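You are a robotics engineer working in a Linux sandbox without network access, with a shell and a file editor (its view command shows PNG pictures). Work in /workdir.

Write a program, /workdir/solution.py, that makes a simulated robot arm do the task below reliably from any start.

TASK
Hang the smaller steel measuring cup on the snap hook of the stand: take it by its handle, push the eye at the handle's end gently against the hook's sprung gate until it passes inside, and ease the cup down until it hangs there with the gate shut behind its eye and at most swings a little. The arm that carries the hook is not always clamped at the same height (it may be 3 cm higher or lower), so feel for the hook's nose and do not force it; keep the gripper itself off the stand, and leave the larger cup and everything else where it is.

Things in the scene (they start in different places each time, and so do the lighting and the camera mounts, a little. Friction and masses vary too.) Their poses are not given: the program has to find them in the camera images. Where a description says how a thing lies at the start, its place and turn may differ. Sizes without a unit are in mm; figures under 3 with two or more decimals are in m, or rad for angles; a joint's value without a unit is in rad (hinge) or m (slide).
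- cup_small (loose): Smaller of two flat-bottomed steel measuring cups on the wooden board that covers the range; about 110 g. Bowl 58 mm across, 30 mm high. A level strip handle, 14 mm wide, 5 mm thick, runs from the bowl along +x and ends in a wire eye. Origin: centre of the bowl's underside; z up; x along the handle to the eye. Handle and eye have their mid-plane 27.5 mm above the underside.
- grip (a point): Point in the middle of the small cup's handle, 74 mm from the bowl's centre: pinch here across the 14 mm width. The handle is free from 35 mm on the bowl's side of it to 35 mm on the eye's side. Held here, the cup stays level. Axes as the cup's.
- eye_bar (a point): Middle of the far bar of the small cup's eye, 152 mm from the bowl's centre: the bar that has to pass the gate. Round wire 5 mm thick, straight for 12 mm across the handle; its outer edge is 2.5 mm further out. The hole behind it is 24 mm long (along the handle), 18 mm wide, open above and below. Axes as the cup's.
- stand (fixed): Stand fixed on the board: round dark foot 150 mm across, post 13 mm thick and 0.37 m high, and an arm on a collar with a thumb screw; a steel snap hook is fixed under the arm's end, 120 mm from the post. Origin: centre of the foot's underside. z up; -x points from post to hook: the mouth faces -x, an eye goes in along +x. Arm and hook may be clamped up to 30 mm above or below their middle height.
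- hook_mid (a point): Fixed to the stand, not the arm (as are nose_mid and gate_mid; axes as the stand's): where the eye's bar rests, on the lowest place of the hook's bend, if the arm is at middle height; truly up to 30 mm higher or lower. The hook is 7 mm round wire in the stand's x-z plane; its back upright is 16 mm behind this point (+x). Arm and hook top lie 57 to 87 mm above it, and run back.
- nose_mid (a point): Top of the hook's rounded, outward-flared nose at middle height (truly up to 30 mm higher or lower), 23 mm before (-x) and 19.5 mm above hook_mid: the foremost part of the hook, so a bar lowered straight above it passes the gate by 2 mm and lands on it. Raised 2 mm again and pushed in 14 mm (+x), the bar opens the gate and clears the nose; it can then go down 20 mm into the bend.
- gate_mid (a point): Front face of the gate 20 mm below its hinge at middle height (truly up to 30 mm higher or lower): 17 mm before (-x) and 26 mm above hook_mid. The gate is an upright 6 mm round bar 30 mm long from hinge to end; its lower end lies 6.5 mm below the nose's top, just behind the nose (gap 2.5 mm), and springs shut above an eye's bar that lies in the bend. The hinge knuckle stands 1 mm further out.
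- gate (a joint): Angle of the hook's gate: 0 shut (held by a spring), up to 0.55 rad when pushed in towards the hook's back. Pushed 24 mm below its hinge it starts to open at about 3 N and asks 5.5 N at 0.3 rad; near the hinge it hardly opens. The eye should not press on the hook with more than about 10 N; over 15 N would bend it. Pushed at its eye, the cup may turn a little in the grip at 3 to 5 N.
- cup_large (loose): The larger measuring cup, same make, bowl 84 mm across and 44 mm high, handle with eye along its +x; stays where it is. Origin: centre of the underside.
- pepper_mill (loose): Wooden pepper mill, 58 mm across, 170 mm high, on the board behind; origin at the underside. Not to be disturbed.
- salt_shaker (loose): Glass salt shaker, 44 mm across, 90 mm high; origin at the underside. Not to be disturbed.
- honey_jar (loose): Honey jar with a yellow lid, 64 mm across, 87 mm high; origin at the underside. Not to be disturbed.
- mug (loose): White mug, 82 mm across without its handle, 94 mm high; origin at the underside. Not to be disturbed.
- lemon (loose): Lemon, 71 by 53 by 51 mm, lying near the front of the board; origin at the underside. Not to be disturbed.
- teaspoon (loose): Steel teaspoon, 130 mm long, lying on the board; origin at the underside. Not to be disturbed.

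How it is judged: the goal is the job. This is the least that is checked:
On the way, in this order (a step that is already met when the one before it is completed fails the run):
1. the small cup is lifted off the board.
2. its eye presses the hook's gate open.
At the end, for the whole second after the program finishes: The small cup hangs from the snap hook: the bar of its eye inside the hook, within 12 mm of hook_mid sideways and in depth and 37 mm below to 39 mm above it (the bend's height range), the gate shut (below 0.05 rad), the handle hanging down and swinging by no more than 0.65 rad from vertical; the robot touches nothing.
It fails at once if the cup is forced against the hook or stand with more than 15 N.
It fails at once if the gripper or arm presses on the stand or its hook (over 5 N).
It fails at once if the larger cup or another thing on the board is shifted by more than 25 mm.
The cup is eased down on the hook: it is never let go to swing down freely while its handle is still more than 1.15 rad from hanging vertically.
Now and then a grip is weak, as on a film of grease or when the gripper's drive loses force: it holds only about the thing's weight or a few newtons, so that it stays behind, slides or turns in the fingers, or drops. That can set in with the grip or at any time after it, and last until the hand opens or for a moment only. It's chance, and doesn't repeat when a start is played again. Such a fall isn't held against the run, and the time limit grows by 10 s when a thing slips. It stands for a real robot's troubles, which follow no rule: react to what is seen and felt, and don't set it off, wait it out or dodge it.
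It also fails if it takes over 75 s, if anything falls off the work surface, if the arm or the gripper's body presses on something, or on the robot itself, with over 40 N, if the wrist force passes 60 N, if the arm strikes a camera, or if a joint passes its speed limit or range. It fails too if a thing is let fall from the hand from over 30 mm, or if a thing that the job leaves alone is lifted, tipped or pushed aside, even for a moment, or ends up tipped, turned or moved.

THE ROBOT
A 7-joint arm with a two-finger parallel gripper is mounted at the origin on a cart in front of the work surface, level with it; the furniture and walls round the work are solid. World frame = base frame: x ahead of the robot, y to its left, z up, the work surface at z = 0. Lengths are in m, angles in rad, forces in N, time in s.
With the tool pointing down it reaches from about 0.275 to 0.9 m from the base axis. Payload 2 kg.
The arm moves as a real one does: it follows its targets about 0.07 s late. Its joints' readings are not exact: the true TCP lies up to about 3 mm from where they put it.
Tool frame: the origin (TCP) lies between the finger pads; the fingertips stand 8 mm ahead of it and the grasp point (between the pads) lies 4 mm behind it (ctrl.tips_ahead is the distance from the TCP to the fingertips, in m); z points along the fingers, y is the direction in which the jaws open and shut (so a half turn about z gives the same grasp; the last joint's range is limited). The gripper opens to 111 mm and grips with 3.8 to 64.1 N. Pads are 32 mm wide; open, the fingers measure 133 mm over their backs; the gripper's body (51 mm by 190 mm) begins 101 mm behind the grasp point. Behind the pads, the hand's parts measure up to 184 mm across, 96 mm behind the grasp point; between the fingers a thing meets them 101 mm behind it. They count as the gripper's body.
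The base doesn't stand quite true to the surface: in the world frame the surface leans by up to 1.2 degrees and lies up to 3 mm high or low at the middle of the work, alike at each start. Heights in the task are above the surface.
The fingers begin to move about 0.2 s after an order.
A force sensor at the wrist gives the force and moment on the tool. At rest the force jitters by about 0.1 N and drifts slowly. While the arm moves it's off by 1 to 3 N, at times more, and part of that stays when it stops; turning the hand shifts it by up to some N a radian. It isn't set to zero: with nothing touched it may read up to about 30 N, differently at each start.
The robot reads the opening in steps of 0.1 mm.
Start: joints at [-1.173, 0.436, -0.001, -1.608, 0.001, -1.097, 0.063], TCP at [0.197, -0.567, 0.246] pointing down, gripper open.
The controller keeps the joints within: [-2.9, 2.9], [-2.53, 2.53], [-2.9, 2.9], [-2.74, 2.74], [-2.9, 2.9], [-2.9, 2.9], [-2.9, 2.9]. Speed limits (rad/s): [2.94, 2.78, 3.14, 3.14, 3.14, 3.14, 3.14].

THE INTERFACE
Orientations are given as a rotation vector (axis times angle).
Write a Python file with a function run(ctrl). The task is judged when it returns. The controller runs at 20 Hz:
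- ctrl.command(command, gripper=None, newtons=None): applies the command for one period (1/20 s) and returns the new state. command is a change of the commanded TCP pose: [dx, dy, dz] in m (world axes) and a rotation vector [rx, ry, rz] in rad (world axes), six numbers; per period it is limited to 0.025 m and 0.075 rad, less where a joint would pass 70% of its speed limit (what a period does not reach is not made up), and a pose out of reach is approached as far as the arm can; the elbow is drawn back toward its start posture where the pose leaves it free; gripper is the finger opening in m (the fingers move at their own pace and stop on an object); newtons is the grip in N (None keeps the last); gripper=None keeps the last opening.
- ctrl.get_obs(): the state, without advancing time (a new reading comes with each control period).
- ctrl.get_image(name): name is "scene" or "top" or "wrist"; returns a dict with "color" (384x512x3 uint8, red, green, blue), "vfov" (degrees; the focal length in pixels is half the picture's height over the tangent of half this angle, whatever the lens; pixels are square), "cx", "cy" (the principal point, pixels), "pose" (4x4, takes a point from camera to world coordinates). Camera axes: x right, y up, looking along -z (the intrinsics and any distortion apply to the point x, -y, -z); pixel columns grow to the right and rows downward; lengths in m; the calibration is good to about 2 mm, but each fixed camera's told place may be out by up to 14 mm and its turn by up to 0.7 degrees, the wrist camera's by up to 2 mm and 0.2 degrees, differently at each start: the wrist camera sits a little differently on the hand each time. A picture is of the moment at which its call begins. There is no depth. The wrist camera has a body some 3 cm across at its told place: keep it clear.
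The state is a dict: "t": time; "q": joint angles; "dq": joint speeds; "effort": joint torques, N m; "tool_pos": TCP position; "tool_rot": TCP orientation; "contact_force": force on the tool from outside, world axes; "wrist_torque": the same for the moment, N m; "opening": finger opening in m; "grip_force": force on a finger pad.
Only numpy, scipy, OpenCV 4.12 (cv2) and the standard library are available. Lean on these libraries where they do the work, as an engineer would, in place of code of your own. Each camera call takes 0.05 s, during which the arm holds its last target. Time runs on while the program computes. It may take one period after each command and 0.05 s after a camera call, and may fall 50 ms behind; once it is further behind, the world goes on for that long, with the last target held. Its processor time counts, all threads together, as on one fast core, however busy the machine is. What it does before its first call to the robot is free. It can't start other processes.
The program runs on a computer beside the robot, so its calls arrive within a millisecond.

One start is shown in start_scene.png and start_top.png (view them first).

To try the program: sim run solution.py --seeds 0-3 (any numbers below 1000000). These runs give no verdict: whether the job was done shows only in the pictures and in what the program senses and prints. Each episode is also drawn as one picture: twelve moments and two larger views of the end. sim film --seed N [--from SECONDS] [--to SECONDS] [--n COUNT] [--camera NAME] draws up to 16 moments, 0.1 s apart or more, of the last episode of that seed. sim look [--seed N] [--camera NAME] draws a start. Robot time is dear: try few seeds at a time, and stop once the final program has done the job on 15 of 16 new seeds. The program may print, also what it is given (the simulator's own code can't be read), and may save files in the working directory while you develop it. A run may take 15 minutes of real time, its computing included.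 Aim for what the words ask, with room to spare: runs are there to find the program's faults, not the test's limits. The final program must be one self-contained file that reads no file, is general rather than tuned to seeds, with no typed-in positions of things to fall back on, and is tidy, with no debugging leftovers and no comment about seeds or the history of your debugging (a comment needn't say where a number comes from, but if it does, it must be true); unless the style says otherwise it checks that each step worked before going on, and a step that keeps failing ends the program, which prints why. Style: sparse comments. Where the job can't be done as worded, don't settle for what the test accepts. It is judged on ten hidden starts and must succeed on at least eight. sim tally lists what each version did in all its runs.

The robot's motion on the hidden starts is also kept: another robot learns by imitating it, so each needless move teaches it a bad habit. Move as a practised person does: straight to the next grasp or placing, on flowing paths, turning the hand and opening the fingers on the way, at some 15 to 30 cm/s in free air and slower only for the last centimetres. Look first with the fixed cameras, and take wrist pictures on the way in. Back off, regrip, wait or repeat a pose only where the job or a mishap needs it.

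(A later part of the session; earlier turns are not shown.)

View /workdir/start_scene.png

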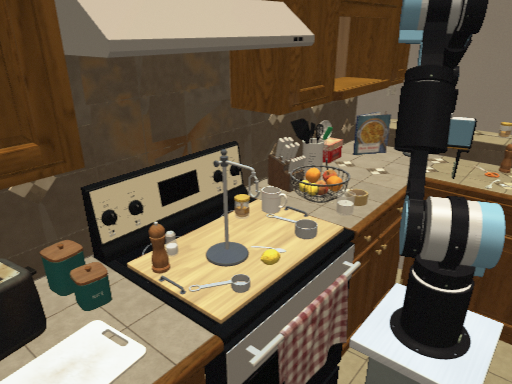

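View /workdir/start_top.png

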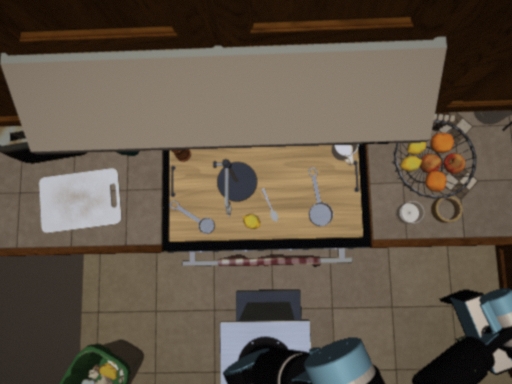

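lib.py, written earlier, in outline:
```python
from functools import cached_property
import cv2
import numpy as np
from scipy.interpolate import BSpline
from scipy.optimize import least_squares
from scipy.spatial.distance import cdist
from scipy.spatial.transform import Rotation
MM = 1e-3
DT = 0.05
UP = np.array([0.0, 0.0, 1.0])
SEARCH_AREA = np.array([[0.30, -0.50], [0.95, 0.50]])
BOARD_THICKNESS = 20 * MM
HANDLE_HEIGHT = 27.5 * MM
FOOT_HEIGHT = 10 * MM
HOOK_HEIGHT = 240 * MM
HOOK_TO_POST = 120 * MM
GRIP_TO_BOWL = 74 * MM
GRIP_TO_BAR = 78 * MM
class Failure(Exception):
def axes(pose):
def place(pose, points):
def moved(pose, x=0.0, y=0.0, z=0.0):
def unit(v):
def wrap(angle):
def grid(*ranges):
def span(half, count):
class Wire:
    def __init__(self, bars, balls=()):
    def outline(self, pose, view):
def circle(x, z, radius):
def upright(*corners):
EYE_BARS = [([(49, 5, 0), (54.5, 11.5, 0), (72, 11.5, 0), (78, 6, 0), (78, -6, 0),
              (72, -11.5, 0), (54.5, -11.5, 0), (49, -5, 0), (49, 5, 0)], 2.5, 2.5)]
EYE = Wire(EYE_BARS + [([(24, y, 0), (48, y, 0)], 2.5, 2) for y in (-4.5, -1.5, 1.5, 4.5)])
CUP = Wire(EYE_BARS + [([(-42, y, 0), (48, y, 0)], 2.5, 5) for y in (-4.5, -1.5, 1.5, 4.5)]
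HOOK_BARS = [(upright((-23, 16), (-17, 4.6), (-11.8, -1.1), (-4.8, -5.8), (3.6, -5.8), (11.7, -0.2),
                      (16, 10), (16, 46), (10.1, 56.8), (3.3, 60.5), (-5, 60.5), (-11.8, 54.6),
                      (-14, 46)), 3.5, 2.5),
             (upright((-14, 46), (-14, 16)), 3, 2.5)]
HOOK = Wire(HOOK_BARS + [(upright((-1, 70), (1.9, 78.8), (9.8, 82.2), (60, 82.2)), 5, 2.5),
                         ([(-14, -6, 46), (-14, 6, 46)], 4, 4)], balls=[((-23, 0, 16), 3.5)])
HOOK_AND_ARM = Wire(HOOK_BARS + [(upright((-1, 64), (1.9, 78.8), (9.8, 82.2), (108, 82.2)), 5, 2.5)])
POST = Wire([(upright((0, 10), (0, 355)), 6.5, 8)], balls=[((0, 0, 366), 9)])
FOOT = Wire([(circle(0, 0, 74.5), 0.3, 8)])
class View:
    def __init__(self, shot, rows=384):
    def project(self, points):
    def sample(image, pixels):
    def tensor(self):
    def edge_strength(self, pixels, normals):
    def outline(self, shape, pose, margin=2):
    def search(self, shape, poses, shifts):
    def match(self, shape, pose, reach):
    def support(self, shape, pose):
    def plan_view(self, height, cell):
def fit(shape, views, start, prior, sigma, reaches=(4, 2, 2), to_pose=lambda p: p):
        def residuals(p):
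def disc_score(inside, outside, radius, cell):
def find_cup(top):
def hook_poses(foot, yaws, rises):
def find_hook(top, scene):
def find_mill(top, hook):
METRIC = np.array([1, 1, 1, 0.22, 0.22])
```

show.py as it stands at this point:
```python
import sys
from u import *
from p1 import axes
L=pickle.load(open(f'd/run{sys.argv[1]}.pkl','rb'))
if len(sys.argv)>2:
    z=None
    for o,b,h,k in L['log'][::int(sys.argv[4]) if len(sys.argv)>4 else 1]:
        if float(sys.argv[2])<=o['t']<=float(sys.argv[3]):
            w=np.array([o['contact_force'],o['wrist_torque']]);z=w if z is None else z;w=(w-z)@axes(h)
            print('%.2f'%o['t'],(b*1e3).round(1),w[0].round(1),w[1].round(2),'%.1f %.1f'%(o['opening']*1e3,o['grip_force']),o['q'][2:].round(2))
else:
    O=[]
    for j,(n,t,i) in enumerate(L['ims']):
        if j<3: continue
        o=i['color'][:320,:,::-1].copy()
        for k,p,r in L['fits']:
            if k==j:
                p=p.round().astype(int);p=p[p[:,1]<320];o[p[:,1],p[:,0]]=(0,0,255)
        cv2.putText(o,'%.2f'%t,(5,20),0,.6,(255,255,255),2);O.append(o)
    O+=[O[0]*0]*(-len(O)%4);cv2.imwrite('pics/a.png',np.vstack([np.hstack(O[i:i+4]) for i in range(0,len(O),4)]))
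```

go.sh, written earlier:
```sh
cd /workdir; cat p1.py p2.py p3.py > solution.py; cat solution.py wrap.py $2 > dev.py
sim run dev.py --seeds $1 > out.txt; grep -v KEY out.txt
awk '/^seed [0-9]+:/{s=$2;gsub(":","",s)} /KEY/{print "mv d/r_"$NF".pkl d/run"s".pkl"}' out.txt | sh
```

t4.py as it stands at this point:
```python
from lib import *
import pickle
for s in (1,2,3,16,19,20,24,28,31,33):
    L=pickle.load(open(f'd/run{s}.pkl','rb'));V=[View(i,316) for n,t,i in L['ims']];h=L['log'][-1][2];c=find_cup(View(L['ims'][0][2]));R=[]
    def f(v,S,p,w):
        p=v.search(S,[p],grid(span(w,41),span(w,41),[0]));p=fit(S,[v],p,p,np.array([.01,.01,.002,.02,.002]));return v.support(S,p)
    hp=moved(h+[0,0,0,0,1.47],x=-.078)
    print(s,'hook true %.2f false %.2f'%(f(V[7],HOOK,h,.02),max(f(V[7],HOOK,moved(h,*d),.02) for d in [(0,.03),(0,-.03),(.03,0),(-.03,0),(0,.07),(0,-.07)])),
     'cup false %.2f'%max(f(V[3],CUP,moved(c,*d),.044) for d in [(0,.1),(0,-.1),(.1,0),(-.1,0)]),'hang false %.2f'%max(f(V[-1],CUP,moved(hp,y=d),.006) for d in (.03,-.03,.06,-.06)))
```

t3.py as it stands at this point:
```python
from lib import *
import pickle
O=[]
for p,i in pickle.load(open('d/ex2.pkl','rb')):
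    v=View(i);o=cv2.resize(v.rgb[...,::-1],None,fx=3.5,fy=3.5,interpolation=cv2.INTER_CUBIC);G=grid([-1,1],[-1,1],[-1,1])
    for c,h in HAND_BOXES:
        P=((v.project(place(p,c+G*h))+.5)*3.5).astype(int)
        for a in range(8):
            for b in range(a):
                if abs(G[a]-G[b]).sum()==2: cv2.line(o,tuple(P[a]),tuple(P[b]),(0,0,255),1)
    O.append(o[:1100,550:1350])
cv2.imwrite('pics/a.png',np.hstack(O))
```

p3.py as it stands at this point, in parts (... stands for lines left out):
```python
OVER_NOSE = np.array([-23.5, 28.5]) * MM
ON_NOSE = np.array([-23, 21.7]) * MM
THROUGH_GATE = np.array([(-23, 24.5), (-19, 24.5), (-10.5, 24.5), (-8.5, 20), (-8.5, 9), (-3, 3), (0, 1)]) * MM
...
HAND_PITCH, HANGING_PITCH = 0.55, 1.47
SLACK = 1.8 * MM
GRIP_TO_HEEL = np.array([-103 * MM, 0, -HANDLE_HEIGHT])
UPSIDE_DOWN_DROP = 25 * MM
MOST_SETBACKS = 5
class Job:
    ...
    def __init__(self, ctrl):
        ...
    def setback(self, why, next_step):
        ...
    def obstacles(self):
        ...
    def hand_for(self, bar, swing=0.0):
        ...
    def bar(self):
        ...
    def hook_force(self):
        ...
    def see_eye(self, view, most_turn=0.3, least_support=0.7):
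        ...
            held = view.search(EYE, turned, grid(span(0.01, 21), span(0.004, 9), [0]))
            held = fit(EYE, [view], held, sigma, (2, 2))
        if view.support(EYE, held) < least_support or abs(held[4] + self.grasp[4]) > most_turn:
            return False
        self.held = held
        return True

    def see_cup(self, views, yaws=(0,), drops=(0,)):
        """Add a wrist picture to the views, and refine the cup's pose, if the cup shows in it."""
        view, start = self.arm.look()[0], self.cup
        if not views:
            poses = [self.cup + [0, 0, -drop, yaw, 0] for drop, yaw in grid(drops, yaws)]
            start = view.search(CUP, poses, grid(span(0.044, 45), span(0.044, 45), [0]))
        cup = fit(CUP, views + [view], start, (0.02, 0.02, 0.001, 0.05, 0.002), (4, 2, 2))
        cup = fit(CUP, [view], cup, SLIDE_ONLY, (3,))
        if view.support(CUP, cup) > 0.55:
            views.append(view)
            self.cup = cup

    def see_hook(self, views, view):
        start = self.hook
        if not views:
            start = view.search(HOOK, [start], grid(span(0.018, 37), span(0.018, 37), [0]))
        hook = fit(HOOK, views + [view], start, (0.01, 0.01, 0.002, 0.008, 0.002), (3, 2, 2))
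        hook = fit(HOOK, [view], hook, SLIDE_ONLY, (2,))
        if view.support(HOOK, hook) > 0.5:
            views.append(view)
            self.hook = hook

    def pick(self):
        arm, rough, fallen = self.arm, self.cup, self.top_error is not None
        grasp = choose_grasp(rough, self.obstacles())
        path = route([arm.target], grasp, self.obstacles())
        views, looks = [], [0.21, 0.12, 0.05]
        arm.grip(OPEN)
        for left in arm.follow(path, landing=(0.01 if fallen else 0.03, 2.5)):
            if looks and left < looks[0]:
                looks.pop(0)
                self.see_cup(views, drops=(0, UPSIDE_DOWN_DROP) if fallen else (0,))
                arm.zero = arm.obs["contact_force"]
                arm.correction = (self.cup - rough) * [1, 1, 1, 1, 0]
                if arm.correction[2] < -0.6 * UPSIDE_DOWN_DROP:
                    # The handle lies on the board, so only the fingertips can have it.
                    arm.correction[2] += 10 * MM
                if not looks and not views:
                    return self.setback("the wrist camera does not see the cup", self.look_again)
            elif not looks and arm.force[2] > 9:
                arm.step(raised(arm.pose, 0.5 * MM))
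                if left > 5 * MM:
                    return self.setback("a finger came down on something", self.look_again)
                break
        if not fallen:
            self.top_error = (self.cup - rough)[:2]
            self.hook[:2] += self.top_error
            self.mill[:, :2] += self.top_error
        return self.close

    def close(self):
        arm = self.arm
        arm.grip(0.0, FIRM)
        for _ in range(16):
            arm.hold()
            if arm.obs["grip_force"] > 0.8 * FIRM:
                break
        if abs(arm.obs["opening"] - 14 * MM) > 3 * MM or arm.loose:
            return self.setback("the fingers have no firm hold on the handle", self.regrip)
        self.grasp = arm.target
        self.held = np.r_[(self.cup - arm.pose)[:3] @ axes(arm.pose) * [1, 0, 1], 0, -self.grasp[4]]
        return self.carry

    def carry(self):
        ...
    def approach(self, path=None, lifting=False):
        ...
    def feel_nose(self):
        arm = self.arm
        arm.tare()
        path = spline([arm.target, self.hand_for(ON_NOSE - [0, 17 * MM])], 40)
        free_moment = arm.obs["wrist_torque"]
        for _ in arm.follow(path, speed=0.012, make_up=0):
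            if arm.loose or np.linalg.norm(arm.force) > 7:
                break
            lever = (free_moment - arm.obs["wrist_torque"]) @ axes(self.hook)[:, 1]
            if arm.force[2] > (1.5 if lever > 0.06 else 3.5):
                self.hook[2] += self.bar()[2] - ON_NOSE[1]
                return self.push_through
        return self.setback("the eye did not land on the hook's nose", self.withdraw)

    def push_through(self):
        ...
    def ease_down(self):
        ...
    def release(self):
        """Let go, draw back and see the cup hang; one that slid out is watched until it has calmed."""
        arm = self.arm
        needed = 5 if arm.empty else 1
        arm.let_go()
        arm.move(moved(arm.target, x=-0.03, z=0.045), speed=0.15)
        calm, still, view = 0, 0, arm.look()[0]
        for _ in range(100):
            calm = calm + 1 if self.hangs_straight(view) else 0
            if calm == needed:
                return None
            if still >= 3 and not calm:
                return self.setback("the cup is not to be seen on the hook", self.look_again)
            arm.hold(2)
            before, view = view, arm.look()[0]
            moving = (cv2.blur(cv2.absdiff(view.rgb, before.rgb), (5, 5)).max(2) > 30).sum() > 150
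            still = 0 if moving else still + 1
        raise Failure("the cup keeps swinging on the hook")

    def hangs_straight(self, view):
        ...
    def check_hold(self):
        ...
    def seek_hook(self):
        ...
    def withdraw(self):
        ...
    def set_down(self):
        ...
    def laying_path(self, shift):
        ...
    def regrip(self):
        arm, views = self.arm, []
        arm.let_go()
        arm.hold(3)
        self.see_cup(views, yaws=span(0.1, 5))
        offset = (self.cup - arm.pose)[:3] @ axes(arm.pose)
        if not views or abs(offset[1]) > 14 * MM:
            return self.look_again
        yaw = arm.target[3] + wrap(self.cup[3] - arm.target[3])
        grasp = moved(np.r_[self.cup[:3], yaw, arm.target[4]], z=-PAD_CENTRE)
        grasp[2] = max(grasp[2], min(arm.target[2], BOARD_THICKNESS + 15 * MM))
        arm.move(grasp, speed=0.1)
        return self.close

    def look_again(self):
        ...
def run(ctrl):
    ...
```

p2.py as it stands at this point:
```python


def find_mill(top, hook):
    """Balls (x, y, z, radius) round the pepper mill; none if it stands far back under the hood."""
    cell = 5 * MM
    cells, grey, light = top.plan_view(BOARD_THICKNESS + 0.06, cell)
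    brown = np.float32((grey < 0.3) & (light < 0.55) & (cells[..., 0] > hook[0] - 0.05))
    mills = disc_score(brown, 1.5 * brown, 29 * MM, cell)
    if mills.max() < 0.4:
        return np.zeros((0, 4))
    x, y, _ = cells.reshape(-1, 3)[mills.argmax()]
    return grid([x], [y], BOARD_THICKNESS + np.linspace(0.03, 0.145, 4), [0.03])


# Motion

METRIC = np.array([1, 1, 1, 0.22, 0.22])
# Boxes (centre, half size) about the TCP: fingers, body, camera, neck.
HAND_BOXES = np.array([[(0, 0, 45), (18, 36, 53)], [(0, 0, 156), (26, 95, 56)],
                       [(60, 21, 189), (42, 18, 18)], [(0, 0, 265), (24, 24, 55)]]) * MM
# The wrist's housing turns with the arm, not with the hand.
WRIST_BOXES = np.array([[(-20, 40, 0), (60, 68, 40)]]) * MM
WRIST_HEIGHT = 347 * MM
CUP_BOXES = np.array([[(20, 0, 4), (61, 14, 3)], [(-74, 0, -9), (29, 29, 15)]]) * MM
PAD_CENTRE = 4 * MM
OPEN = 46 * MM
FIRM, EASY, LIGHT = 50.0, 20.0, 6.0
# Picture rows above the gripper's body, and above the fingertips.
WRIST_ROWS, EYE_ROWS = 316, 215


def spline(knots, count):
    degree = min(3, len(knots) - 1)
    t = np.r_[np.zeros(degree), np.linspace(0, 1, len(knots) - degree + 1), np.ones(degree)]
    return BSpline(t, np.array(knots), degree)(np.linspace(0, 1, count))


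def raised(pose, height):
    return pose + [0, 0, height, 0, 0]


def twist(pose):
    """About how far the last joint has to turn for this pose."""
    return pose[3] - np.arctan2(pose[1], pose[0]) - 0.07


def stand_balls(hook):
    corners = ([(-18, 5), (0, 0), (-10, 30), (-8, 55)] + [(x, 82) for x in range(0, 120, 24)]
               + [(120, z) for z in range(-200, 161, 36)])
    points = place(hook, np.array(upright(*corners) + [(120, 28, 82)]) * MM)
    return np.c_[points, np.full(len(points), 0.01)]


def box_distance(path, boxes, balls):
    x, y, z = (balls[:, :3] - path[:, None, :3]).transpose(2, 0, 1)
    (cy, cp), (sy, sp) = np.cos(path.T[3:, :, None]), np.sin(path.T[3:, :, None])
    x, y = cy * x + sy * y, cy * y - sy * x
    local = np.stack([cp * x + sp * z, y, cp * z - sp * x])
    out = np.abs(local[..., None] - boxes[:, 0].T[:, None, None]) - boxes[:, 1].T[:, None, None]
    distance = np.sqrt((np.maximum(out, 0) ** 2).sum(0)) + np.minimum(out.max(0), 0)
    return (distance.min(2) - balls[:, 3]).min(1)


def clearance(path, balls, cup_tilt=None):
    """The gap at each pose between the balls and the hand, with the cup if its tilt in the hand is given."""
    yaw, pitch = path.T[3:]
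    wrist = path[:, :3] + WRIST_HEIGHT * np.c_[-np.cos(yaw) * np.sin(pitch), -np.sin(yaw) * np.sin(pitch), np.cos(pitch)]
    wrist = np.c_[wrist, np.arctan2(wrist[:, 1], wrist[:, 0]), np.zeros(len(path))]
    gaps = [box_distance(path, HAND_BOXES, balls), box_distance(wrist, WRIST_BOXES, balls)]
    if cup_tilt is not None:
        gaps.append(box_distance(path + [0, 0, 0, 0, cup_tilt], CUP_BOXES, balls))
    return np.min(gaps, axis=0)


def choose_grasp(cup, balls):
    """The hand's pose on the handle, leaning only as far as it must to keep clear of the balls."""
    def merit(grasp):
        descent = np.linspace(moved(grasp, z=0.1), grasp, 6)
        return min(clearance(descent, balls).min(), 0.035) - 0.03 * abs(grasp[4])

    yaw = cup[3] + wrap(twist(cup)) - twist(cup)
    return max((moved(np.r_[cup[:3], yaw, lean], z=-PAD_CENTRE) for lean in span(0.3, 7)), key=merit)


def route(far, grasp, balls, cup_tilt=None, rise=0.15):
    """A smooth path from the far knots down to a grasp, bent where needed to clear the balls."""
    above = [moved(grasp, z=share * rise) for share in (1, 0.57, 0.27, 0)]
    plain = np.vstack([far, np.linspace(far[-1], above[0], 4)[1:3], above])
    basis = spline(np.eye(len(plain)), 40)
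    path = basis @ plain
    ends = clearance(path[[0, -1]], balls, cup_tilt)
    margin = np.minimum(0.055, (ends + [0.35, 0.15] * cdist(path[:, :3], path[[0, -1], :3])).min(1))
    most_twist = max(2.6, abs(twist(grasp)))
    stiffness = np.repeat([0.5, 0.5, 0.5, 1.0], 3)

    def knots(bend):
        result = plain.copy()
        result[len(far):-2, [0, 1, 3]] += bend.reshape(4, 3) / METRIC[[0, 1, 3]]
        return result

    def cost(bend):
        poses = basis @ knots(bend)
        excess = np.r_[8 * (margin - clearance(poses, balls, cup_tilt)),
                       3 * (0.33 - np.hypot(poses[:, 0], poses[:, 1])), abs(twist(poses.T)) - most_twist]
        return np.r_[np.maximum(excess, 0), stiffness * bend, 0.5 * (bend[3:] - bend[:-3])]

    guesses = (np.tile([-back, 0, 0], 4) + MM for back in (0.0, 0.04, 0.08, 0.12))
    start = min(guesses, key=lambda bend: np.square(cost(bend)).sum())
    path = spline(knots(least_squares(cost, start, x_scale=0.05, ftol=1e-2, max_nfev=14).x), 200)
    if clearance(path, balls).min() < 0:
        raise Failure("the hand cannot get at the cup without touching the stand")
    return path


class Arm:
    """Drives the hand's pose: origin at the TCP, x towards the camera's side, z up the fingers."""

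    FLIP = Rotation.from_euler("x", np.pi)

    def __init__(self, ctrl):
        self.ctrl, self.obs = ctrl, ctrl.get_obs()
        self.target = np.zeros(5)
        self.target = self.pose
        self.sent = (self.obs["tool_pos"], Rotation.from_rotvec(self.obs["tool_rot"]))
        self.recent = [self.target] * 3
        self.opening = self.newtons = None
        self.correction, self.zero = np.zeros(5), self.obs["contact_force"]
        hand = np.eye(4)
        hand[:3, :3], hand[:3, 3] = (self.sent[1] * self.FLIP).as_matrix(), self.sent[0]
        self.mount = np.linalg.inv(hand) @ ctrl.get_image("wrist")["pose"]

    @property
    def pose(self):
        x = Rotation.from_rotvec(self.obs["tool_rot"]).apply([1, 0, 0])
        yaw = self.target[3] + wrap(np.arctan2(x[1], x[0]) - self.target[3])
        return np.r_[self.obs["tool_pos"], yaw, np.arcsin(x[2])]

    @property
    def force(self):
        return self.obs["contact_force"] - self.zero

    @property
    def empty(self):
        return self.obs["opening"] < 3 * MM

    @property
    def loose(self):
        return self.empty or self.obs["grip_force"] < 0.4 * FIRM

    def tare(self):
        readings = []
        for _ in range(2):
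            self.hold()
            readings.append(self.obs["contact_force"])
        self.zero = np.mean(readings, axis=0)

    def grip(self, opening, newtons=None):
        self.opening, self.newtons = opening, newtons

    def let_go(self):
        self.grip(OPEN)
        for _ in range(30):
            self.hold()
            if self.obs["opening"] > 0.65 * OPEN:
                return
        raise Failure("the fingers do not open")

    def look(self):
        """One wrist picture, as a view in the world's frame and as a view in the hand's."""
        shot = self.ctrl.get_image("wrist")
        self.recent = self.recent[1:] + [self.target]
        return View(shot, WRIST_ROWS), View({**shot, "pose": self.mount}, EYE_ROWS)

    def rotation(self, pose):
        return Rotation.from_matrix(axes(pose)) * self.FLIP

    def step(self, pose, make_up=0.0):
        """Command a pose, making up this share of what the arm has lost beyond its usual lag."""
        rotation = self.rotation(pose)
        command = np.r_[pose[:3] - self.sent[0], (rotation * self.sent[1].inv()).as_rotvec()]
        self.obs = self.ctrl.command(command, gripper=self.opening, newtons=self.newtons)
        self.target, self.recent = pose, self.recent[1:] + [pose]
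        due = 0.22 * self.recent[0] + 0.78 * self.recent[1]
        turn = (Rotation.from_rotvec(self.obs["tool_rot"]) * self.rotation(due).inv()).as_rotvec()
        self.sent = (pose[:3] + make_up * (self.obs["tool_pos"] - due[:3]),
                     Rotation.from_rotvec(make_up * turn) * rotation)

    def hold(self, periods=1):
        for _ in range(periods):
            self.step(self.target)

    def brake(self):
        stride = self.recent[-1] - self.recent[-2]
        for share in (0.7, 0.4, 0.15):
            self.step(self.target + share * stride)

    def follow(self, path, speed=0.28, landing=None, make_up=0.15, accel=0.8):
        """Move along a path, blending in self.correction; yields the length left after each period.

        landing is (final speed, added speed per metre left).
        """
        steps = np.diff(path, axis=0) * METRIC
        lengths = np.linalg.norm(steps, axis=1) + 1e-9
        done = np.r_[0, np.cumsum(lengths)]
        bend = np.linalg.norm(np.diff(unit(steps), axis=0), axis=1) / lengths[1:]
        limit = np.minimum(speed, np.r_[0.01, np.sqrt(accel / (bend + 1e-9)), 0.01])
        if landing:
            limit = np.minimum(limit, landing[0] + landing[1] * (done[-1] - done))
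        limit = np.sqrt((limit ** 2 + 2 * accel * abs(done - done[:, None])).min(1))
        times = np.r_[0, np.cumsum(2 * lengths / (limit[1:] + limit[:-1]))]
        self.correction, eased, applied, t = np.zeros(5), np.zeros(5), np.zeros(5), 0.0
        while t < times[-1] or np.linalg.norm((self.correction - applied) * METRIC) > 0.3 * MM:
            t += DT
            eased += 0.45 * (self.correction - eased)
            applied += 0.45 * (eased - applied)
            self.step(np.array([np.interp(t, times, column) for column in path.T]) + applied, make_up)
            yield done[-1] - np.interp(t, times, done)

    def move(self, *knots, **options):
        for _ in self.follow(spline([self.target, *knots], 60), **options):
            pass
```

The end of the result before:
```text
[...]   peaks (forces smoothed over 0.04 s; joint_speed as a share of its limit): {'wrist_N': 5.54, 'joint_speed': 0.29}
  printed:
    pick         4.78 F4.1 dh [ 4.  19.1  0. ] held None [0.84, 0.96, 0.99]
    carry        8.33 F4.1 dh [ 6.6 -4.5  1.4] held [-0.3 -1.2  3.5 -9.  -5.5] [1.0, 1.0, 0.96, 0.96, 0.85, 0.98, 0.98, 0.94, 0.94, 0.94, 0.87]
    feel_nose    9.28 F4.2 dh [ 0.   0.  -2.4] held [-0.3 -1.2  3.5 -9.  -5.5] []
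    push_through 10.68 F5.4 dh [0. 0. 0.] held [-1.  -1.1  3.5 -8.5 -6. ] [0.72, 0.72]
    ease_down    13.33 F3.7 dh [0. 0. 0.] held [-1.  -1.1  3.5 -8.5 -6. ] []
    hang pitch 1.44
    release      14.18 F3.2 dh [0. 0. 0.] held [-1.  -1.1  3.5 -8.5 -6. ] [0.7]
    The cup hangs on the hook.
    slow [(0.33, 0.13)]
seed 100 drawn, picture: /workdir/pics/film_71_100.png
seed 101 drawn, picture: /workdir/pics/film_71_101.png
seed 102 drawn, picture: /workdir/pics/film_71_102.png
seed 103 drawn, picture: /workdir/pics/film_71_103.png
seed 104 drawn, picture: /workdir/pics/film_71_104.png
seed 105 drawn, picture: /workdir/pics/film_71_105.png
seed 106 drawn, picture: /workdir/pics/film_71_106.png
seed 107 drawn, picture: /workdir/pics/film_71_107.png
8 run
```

```bash
cd /workdir; cat p1.py p2.py > lib.py; cat > t5.py <<'E'
from lib import *
import pickle
np.set_printoptions(precision=1,suppress=True,linewidth=200)
for s in [1,2,3,16,20,24,28,31,33,12]+list(range(100,108)):
    L=pickle.load(open(f'd/run{s}.pkl','rb'));V=[View(i,316) for n,t,i in L['ims']];tr=L['log'][-1][2];c=find_cup(View(L['ims'][0][2]));Z=[];S=[]
    for v in V[3:6]:
        c=v.search(CUP,[c],grid(span(.044,45),span(.044,45),[0]));c=fit(CUP,[v],c,(.02,.02,.0015,.05,.002),(4,2,2));Z.append(c[2]*1e3-48.5+12*c[1]);S.append(v.support(CUP,c)*100)
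    t0=L['ims'][7][1];h=[l[2] for l in L['log'] if l[0]['t']<t0][-1];H=[h[2]-tr[2]];gz=min(l[0]['tool_pos'][2] for l in L['log'])
    for v,w in zip(V[7:10],(.018,.018,.018)):
        h=v.search(HOOK,[h],grid(span(w,37),span(w,37),[0]));h=fit(HOOK,[v],h,(.01,.01,.002,.008,.002),(3,2,2));H.append(h[2]-tr[2]);S.append(v.support(HOOK,h)*100)
    print(s,np.array(Z),'used %.1f'%(gz*1e3+4-48.5+12*c[1]),np.array(H)*1e3,(h-tr)[:2]*1e3,np.array(S).round())
L=pickle.load(open('d/run12.pkl','rb'));I=[i['color'][:260,130:370,::-1] for n,t,i in L['ims'][11:]]
cv2.imwrite('pics/a.png',np.vstack([np.hstack(I[k:k+7]) for k in (0,25,50,93)]))
E
python3 t5.py
```

View /workdir/pics/a.png

```text
1 [-0.4  0.8  2.3] used 0.4 [0.6 0.7 0.8 0.5] [-0.4 -0.2] [90. 94. 98. 84. 72. 84.]
2 [-1.6 -0.2  0.3] used 1.2 [-6.6 -5.9 -5.2 -4.3] [-0.3  0.1] [78. 99. 98. 98. 76. 73.]
3 [0.8 1.  0.9] used 1.2 [4.1 3.7 3.5 3.8] [-0.1 -0.1] [97. 93. 95. 90. 92. 90.]
16 [-2.  -0.1  1. ] used 0.7 [-6.9 -6.1 -5.5 -4.7] [-0.4 -0.3] [73. 92. 91. 90. 88. 78.]
20 [1.3 2.5 3. ] used 2.3 [2.9 2.7 2.6 2.5] [-0.  -0.1] [98. 88. 90. 87. 94. 88.]
24 [0.9 0.4 0.3] used 0.0 [7.4 7.1 6.1 7.9] [-5.  -0.3] [56. 69. 99. 79. 79. 71.]
28 [-0.6 -1.1 -1. ] used -1.8 [0.6 0.6 1.1 1.3] [-0.2 -0.1] [98. 87. 97. 95. 73. 67.]
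31 [-0.8  0.2  0.9] used 0.3 [0.6 1.2 0.5 0.8] [-4.2  1.4] [83. 92. 91. 72. 63. 72.]
33 [-1.1 -1.  -0.9] used -1.4 [-2.5 -2.2 -1.3 -1.1] [-0.1  0.2] [95. 80. 97. 90. 76. 80.]
12 [-2.8 -0.3  1.9] used 1.5 [6.  5.6 5.2 4.8] [-0.3 -0. ] [67. 95. 95. 98. 80. 82.]
100 [-2.  -2.5 -1.6] used -3.0 [ 9.9  9.7  9.4 10.2] [-0.2 -0. ] [77. 87. 88. 93. 84. 84.]
101 [-0.   1.3  1.9] used 2.8 [2.3 2.2 2.1 2.9] [ 0.1 -0. ] [87. 96. 99. 96. 93. 78.]
102 [-0.2  1.3  0.8] used 1.2 [-0.7 -0.8 -0.7 -0.8] [ 0.1 -0.2] [92. 98. 95. 95. 75. 61.]
103 [-1.5 -0.2  0.4] used 0.8 [9.  8.4 8.1 7.1] [-0.1 -0.1] [86. 99. 97. 93. 84. 90.]
104 [ 0.3 -0.  -0.2] used -0.1 [4.5 4.3 4.7 4.3] [-0.  -0.1] [98. 97. 95. 95. 71. 66.]
105 [1.9 1.4 0.2] used 2.2 [7.7 7.1 6.8 6.9] [-0.6 -0.1] [90. 96. 98. 98. 92. 79.]
106 [-0.8  0.2  1.5] used 3.0 [4.7 4.4 5.1 5.7] [ 0.1 -0. ] [89. 95. 96. 95. 80. 96.]
107 [ 1.   0.3 -0.6] used 0.6 [1.1 0.7 1.3 2.6] [-0. -0.] [83. 96. 99. 85. 94. 90.]
```

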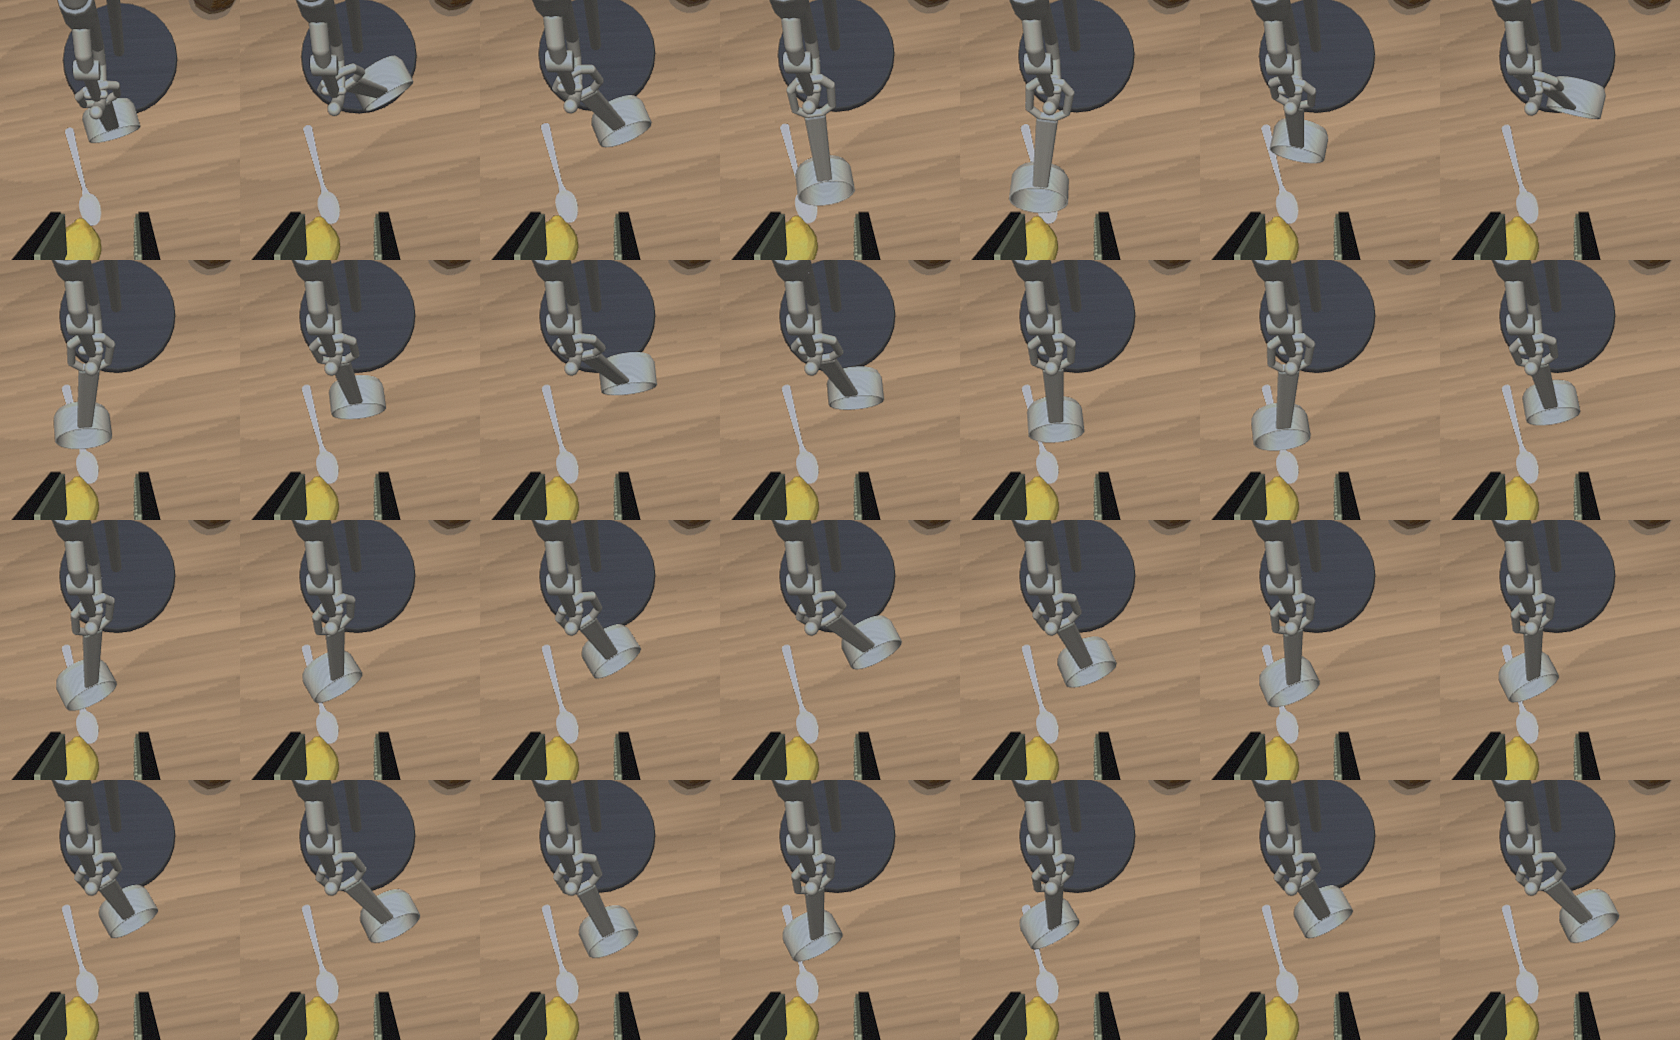

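```bash
cd /workdir; python3 - <<'E'
s=open('p3.py').read()
a=s.index('    def see_cup');b=s.index('    def see_hook')
s=s[:a]+'''    def see_cup(self, yaws=(0,), drops=(0,)):
        """Refine the lying cup's pose from a wrist picture; false if it does not show there."""
        view = self.arm.look()[0]
        poses = [self.cup + [0, 0, -drop, yaw, 0] for drop, yaw in grid(drops, yaws)]
        cup = view.search(CUP, poses, grid(span(0.044, 45), span(0.044, 45), [0]))
        cup = fit(CUP, [view], cup, (0.02, 0.02, 0.0015, 0.05, 0.002), (4, 2, 2))
        if view.support(CUP, cup) < 0.55:
            return False
        self.cup = cup
        return True

'''+s[b:]
s=s.replace("views, looks = [], [0.21","seen, looks = False, [0.21").replace("self.see_cup(views, drops=(0, UPSIDE_DOWN_DROP) if fallen else (0,))","seen |= self.see_cup(drops=(0, UPSIDE_DOWN_DROP) if fallen and not seen else (0,))").replace("if not looks and not views:","if not looks and not seen:")
s=s.replace("        arm, views = self.arm, []\n        arm.let_go()","        arm = self.arm\n        arm.let_go()").replace("self.see_cup(views, yaws","seen = self.see_cup(yaws").replace("if not views or abs(offset","if not seen or abs(offset")
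s=s.replace("for _ in range(100):","for _ in range(50):").replace("the cup keeps swinging on the hook","the cup is on the hook but still swings")
s=s.replace("        grasp[2] = max(grasp[2],","        # Never lower than the fingertips' reach to the board allows.\n        grasp[2] = max(grasp[2],")
open('p3.py','w').write(s)
s=open('p2.py').read()
s=s.replace("    wrist = path[:, :3] + WRIST_HEIGHT * np.c_[-np.cos(yaw) * np.sin(pitch), -np.sin(yaw) * np.sin(pitch), np.cos(pitch)]\n","    up = np.c_[-np.cos(yaw) * np.sin(pitch), -np.sin(yaw) * np.sin(pitch), np.cos(pitch)]\n    wrist = path[:, :3] + WRIST_HEIGHT * up\n")
open('p2.py','w').write(s)
E
bash go.sh 200-207 | grep -vE "picture|slow|peaks|printed" | cut -c1-170
```

```text
seed 200: ran (22.98 s, 0.13 s of it while the program computed)
    pick         4.08 F4.5 dh [ 8.  15.6  0. ] held None [0.73, 0.99, 0.93]
    carry        9.13 F4.0 dh [ 2.8 -4.3 -1.9] held [-0.3 -0.   4.5  2.5  4.3] [0.98, 0.98, 0.82, 0.82, 0.87, 0.82, 0.82, 0.58, 0.91, 0.91, 0.76]
    11.2 s: the eye did not land on the hook's nose
    feel_nose    11.23 F1.8 dh [0. 0. 0.] held [-0.3 -0.   4.5  2.5  4.3] []
    withdraw     13.68 F2.4 dh [0. 0. 0.] held [-0.4 -0.   4.6  2.7  5.2] [0.86, 0.86]
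    feel_nose    16.73 F4.6 dh [  0.    0.  -12.2] held [-0.3 -0.   4.7  2.1  7.2] []
    push_through 18.13 F5.3 dh [0. 0. 0.] held [-0.4  0.1  4.7 -1.5  7.1] [0.74, 0.74]
    ease_down    20.78 F3.1 dh [0. 0. 0.] held [-0.4  0.1  4.7 -1.5  7.1] []
    hang pitch 1.44
    release      21.63 F3.7 dh [0. 0. 0.] held [-0.4  0.1  4.7 -1.5  7.1] [0.66]
    The cup hangs on the hook.
seed 201: ran (14.63 s, 0.13 s of it while the program computed)
    pick         4.03 F4.0 dh [ 4.3 -9.5  0. ] held None [0.9, 0.82, 0.96]
    carry        7.53 F4.8 dh [-0.   1.5  1.2] held [  -1.    -0.6    3.4   -5.  -302.4] [1.0, 1.0, 1.0, 1.0, 0.78, 1.0, 1.0, 0.71, 1.0, 1.0, 0.77]
    feel_nose    8.88 F4.8 dh [ 0.   0.  -7.4] held [  -1.    -0.6    3.4   -5.  -302.4] []
    push_through 10.28 F5.9 dh [0. 0. 0.] held [  -1.    -0.5    3.4   -5.7 -303.1] [0.92, 0.92]
    ease_down    12.43 F3.4 dh [0. 0. 0.] held [  -1.    -0.5    3.4   -5.7 -303.1] []
    hang pitch 1.42
    release      13.28 F2.3 dh [0. 0. 0.] held [  -1.    -0.5    3.4   -5.7 -303.1] [0.74]
    The cup hangs on the hook.
seed 202: ran (15.69 s, 0.14 s of it while the program computed)
    pick         3.59 F5.2 dh [-7.5  7.1  0. ] held None [0.99, 0.96, 0.96]
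    carry        8.09 F3.8 dh [ 1.2 -0.1  1.6] held [0.3 0.1 4.7 0.4 6. ] [1.0, 1.0, 0.99, 0.99, 0.98, 0.98, 0.98, 0.79, 0.98, 0.98, 0.89]
    feel_nose    9.39 F4.4 dh [ 0.   0.  -6.6] held [0.3 0.1 4.7 0.4 6. ] []
    push_through 10.79 F5.6 dh [0. 0. 0.] held [ 0.2  0.1  4.8 -1.1  6.7] [0.79, 0.79]
    ease_down    13.49 F3.8 dh [0. 0. 0.] held [ 0.2  0.1  4.8 -1.1  6.7] []
    hang pitch 1.41
    release      14.34 F2.6 dh [0. 0. 0.] held [ 0.2  0.1  4.8 -1.1  6.7] [0.63]
    The cup hangs on the hook.
seed 203: ran (16.47 s, 0.12 s of it while the program computed)
    pick         3.73 F4.4 dh [  5.3 -19.8   0. ] held None [0.95, 0.98, 0.97]
    carry        8.18 F4.7 dh [ 2.7  1.8 -0.1] held [-0.2 -0.9  4.5 -7.1  5.1] [0.98, 0.98, 1.0, 1.0, 0.93, 1.0, 1.0, 0.66, 1.0, 1.0, 0.8]
    feel_nose    9.72 F2.4 dh [ 0.   0.  -9.8] held [-0.2 -0.9  4.5 -7.1  5.1] []
    push_through 11.12 F5.7 dh [0. 0. 0.] held [-0.1 -1.   4.5 -7.7  5.4] [0.73, 0.73]
    ease_down    14.28 F5.3 dh [0. 0. 0.] held [-0.1 -1.   4.5 -7.7  5.4] []
    hang pitch 1.44
    release      15.12 F2.7 dh [0. 0. 0.] held [-0.1 -1.   4.5 -7.7  5.4] [0.67]
    The cup hangs on the hook.
seed 204: ran (16.39 s, 0.14 s of it while the program computed)
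    pick         4.79 F3.1 dh [-9.1 14.   0. ] held None [0.97, 0.95, 0.99]
    carry        9.09 F3.0 dh [-0.2  1.3 -0. ] held [-0.1 -0.4  3.2 -1.7 -3.9] [1.0, 1.0, 0.97, 0.97, 0.95, 0.99, 0.99, 0.81, 1.0, 1.0, 0.89]
    feel_nose    10.09 F4.4 dh [ 0.   0.  -3.1] held [-0.1 -0.4  3.2 -1.7 -3.9] []
    push_through 11.49 F5.6 dh [0. 0. 0.] held [ 0.  -0.5  3.1 -0.3 -4.3] [0.79, 0.79]
    ease_down    14.19 F3.4 dh [0. 0. 0.] held [ 0.  -0.5  3.1 -0.3 -4.3] []
    hang pitch 1.43
    release      15.04 F2.9 dh [0. 0. 0.] held [ 0.  -0.5  3.1 -0.3 -4.3] [0.68]
    The cup hangs on the hook.
seed 205: ran (15.98 s, 0.13 s of it while the program computed)
    pick         3.83 F4.2 dh [-0.4  0.7  0. ] held None [0.97, 0.97, 0.95]
    carry        8.33 F4.1 dh [ 7.4  1.4 -1.2] held [ 0.3  0.2  5.1 -1.5  6.5] [1.0, 1.0, 1.0, 1.0, 0.93, 1.0, 1.0, 0.76, 1.0, 1.0, 0.81]
    feel_nose    9.68 F4.6 dh [ 0.  0. -7.] held [ 0.3  0.2  5.1 -1.5  6.5] []
    push_through 11.08 F5.5 dh [0. 0. 0.] held [ 0.3  0.2  5.1 -2.5  7.3] [0.78, 0.78]
    ease_down    13.78 F3.6 dh [0. 0. 0.] held [ 0.3  0.2  5.1 -2.5  7.3] []
    hang pitch 1.43
    release      14.63 F3.2 dh [0. 0. 0.] held [ 0.3  0.2  5.1 -2.5  7.3] [0.61]
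    The cup hangs on the hook.
seed 206: ran (15.62 s, 0.12 s of it while the program computed)
    pick         5.08 F4.3 dh [10.8  6.2  0. ] held None [0.95, 0.81, 0.74]
    carry        8.38 F4.5 dh [ 1.8 -3.9 -1.6] held [-1.8 -1.2  3.6  2.6 -3.8] [0.88, 0.88, 0.94, 0.94, 0.92, 0.94, 0.94, 0.92, 0.92, 0.92, 0.8]
    feel_nose    9.38 F3.5 dh [ 0.  0. -3.] held [-1.8 -1.2  3.6  2.6 -3.8] []
    push_through 10.78 F5.3 dh [0. 0. 0.] held [-1.9 -1.1  3.6  4.3 -4.1] [0.72, 0.72]
    ease_down    13.43 F4.1 dh [0. 0. 0.] held [-1.9 -1.1  3.6  4.3 -4.1] []
    hang pitch 1.47
    release      14.28 F2.4 dh [0. 0. 0.] held [-1.9 -1.1  3.6  4.3 -4.1] [0.59]
    The cup hangs on the hook.
seed 207: ran (16.32 s, 0.12 s of it while the program computed)
    pick         3.77 F3.9 dh [13.8  8.4  0. ] held None [0.74, 0.95, 0.96]
    carry        8.68 F5.6 dh [7.4 0.3 0.6] held [-0.3  0.3  4.6  2.3  0.5] [0.96, 0.96, 0.87, 0.87, 0.92, 0.93, 0.93, 0.78, 0.91, 0.91, 0.87]
    feel_nose    10.03 F3.8 dh [ 0.   0.  -7.3] held [-0.3  0.3  4.6  2.3  0.5] []
    push_through 11.43 F5.7 dh [0. 0. 0.] held [-0.3  0.4  4.6  0.9 -0.2] [0.72, 0.72]
    ease_down    14.12 F3.9 dh [0. 0. 0.] held [-0.3  0.4  4.6  0.9 -0.2] []
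    hang pitch 1.47
    release      14.97 F4.2 dh [0. 0. 0.] held [-0.3  0.4  4.6  0.9 -0.2] [0.7]
    The cup hangs on the hook.
8 run
```

```bash
cd /workdir; cat p1.py p2.py > lib.py; python3 show.py 200 10.7 11.5; cat > t6.py <<'E'
from lib import *
import pickle
np.set_printoptions(precision=1,suppress=True,linewidth=200)
A=[]
for s in [1,2,3,16,20,24,28,31,33,12]+list(range(100,108))+list(range(200,208)):
    L=pickle.load(open(f'd/run{s}.pkl','rb'));V=[View(i,316) for n,t,i in L['ims']][7:10];tr=L['log'][-1][2]
    t0=L['ims'][7][1];r=[l[2] for l in L['log'] if l[0]['t']<t0][-1];H=[r[2]-tr[2]]
    for sz in (.002,.005,.02):
        h=V[0].search(HOOK,[r],grid(span(.018,37),span(.018,37),[0]))
        for n in (1,2,3):
            h=fit(HOOK,V[:n],h,(.01,.01,sz if n>1 else .002,.008,.002),(3,2,2));h=fit(HOOK,V[n-1:n],h,SLIDE_ONLY,(2,))
        H.append(h[2]-tr[2])
    H+=list((h-tr)[:2]);A.append(np.array(H)*1e3);print(s,A[-1],(tr*1e3)[:3])
print(np.mean(A,0),np.std(A,0))
E
python3 t6.py
```

```text
10.73 [-23.1   0.2  11.8] [0. 0. 0.] [0. 0. 0.] 13.4 50.0 [ 0.05 -1.76 -0.01 -1.1   0.15]
10.78 [-23.1   0.2  11.2] [ 0.1 -0.3 -0. ] [ 0.01  0.   -0.01] 13.4 50.0 [ 0.04 -1.76 -0.01 -1.1   0.15]
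10.83 [-23.1   0.2  10.6] [-0.3 -0.2 -0.1] [ 0.   -0.01 -0.  ] 13.4 50.0 [ 0.04 -1.76 -0.01 -1.1   0.15]
10.88 [-23.1   0.2  10. ] [-0.2  0.1 -0.2] [ 0.01  0.   -0.  ] 13.4 50.0 [ 0.04 -1.76 -0.01 -1.1   0.15]
10.93 [-23.1   0.2   9.4] [-0.5 -0.2  0. ] [0.01 0.   0.  ] 13.4 50.0 [ 0.04 -1.76 -0.01 -1.1   0.15]
10.98 [-23.    0.2   8.8] [-0.1 -0.2 -0. ] [ 0.01 -0.    0.01] 13.4 50.0 [ 0.04 -1.76 -0.01 -1.1   0.15]
11.03 [-23.    0.2   8.2] [-0.1 -0.1  0.2] [ 0.01 -0.01  0.  ] 13.4 50.0 [ 0.03 -1.76 -0.01 -1.09  0.15]
11.08 [-23.    0.2   7.6] [-0.1  0.1  0.2] [ 0.01 -0.01 -0.  ] 13.4 50.0 [ 0.03 -1.76 -0.01 -1.09  0.15]
11.13 [-23.    0.2   7. ] [ 0.1 -0.   0.6] [ 0.   -0.    0.01] 13.4 50.0 [ 0.03 -1.76 -0.01 -1.09  0.15]
11.18 [-23.    0.2   6.4] [-0.1 -0.1  0.7] [-0. -0. -0.] 13.4 50.0 [ 0.03 -1.76 -0.01 -1.09  0.15]
11.23 [-23.    0.2   5.8] [-0.5 -0.1  1.8] [ 0.02 -0.03  0.01] 13.4 50.0 [ 0.03 -1.77 -0.01 -1.09  0.15]
11.28 [-23.    0.2   5.3] [-0.2  0.1  2.5] [ 0.02 -0.12  0.01] 13.4 50.0 [ 0.03 -1.77 -0.01 -1.09  0.15]
11.33 [-22.9   0.2   4.9] [-0.3 -0.3  2.1] [-0.01 -0.08 -0.  ] 13.4 50.0 [ 0.03 -1.77 -0.01 -1.09  0.15]
11.38 [-23.2   0.2   4.9] [-0.7  0.3  0.4] [ 0.  0. -0.] 13.4 50.0 [ 0.02 -1.76 -0.01 -1.09  0.15]
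11.43 [-23.8   0.3   5.1] [-0.4  0.   0.1] [0.02 0.01 0.  ] 13.4 50.0 [ 0.02 -1.76 -0.01 -1.09  0.15]
11.48 [-24.4   0.4   5.9] [-0.1 -0.2 -0. ] [ 0.01 -0.    0.01] 13.4 50.0 [ 0.02 -1.76 -0.01 -1.1   0.14]
1 [ 0.6  2.8  4.7  5.3 -0.4 -0.6] [582.5  99.8 239.4]
2 [-6.6  0.6  4.2  4.4 -0.7 -0.3] [550.3 -63.4 258.6]
3 [ 4.1  4.   4.1  4.5 -0.  -0.1] [ 502.7 -111.6  231.9]
16 [-6.9 -1.5  4.   8.7 -1.8 -1. ] [607.4 -31.4 258.9]
20 [ 2.9  2.7  2.8  2.9 -0.1 -0.1] [614.4 -76.4 249.1]
24 [ 7.4  6.5  6.4  6.3  0.1 -0.1] [567.3  85.1 254.6]
28 [ 0.6  2.5  3.6  7.6 -1.  -0.3] [593.6  73.2 223.4]
31 [ 0.6  3.4  6.5  9.1 -2.5 -0.3] [ 647.8 -139.   267.4]
33 [-2.5  1.5  2.9  3.  -0.3 -0.1] [612.9 112.1 256.5]
12 [6.  5.4 5.3 5.2 0.  0. ] [609.2 -23.8 242. ]
100 [ 9.9 10.2 10.4 10.4 -0.  -0. ] [568.6 102.8 276.1]
101 [ 2.3  3.3  4.5  5.4 -0.6 -0.2] [ 570.5 -108.4  243.6]
102 [-0.7  1.4  3.3  3.5 -0.2 -0.2] [509.8 -53.9 264.7]
103 [9.  5.7 4.2 4.1 0.1 0.2] [617.3  80.6 271. ]
104 [4.5 3.7 3.4 3.4 0.1 0. ] [612.8 100.6 243.5]
105 [ 7.7  6.2  6.   6.2 -0.   0. ] [565.3 -10.5 244.3]
106 [ 4.7  5.3  5.6  5.6 -0.1 -0. ] [640.8 -33.3 281.3]
107 [ 1.1  2.4  3.3  3.4 -0.2 -0.1] [640.3 -22.9 252.9]
200 [18.4 16.5 11.3  9.9  0.4  0.2] [627.7 -58.3 253.6]
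201 [ 6.2  7.4  8.4  8.9 -0.3 -0.1] [559.1 -49.5 263.8]
202 [ 5.1  6.6  7.7  7.9 -0.1 -0.1] [558.5  59.4 236.9]
203 [ 9.9  9.8 10.2 10.5 -0.  -0.1] [660.7   1.9 272.1]
204 [ 3.1  3.1  3.4  3.7 -0.1 -0. ] [580.6 126.  220.9]
205 [8.2 7.  6.1 5.8 0.1 0.2] [654.2 121.4 243.8]
206 [4.6 3.  2.6 2.3 0.  0. ] [612.2 108.6 275.3]
207 [ 6.7  7.3  7.7  7.9 -0.1 -0.1] [620.  -70.1 271.3]
[ 4.1  4.9  5.5  6.  -0.3 -0.1] [5.2 3.6 2.4 2.5 0.6 0.2]
```

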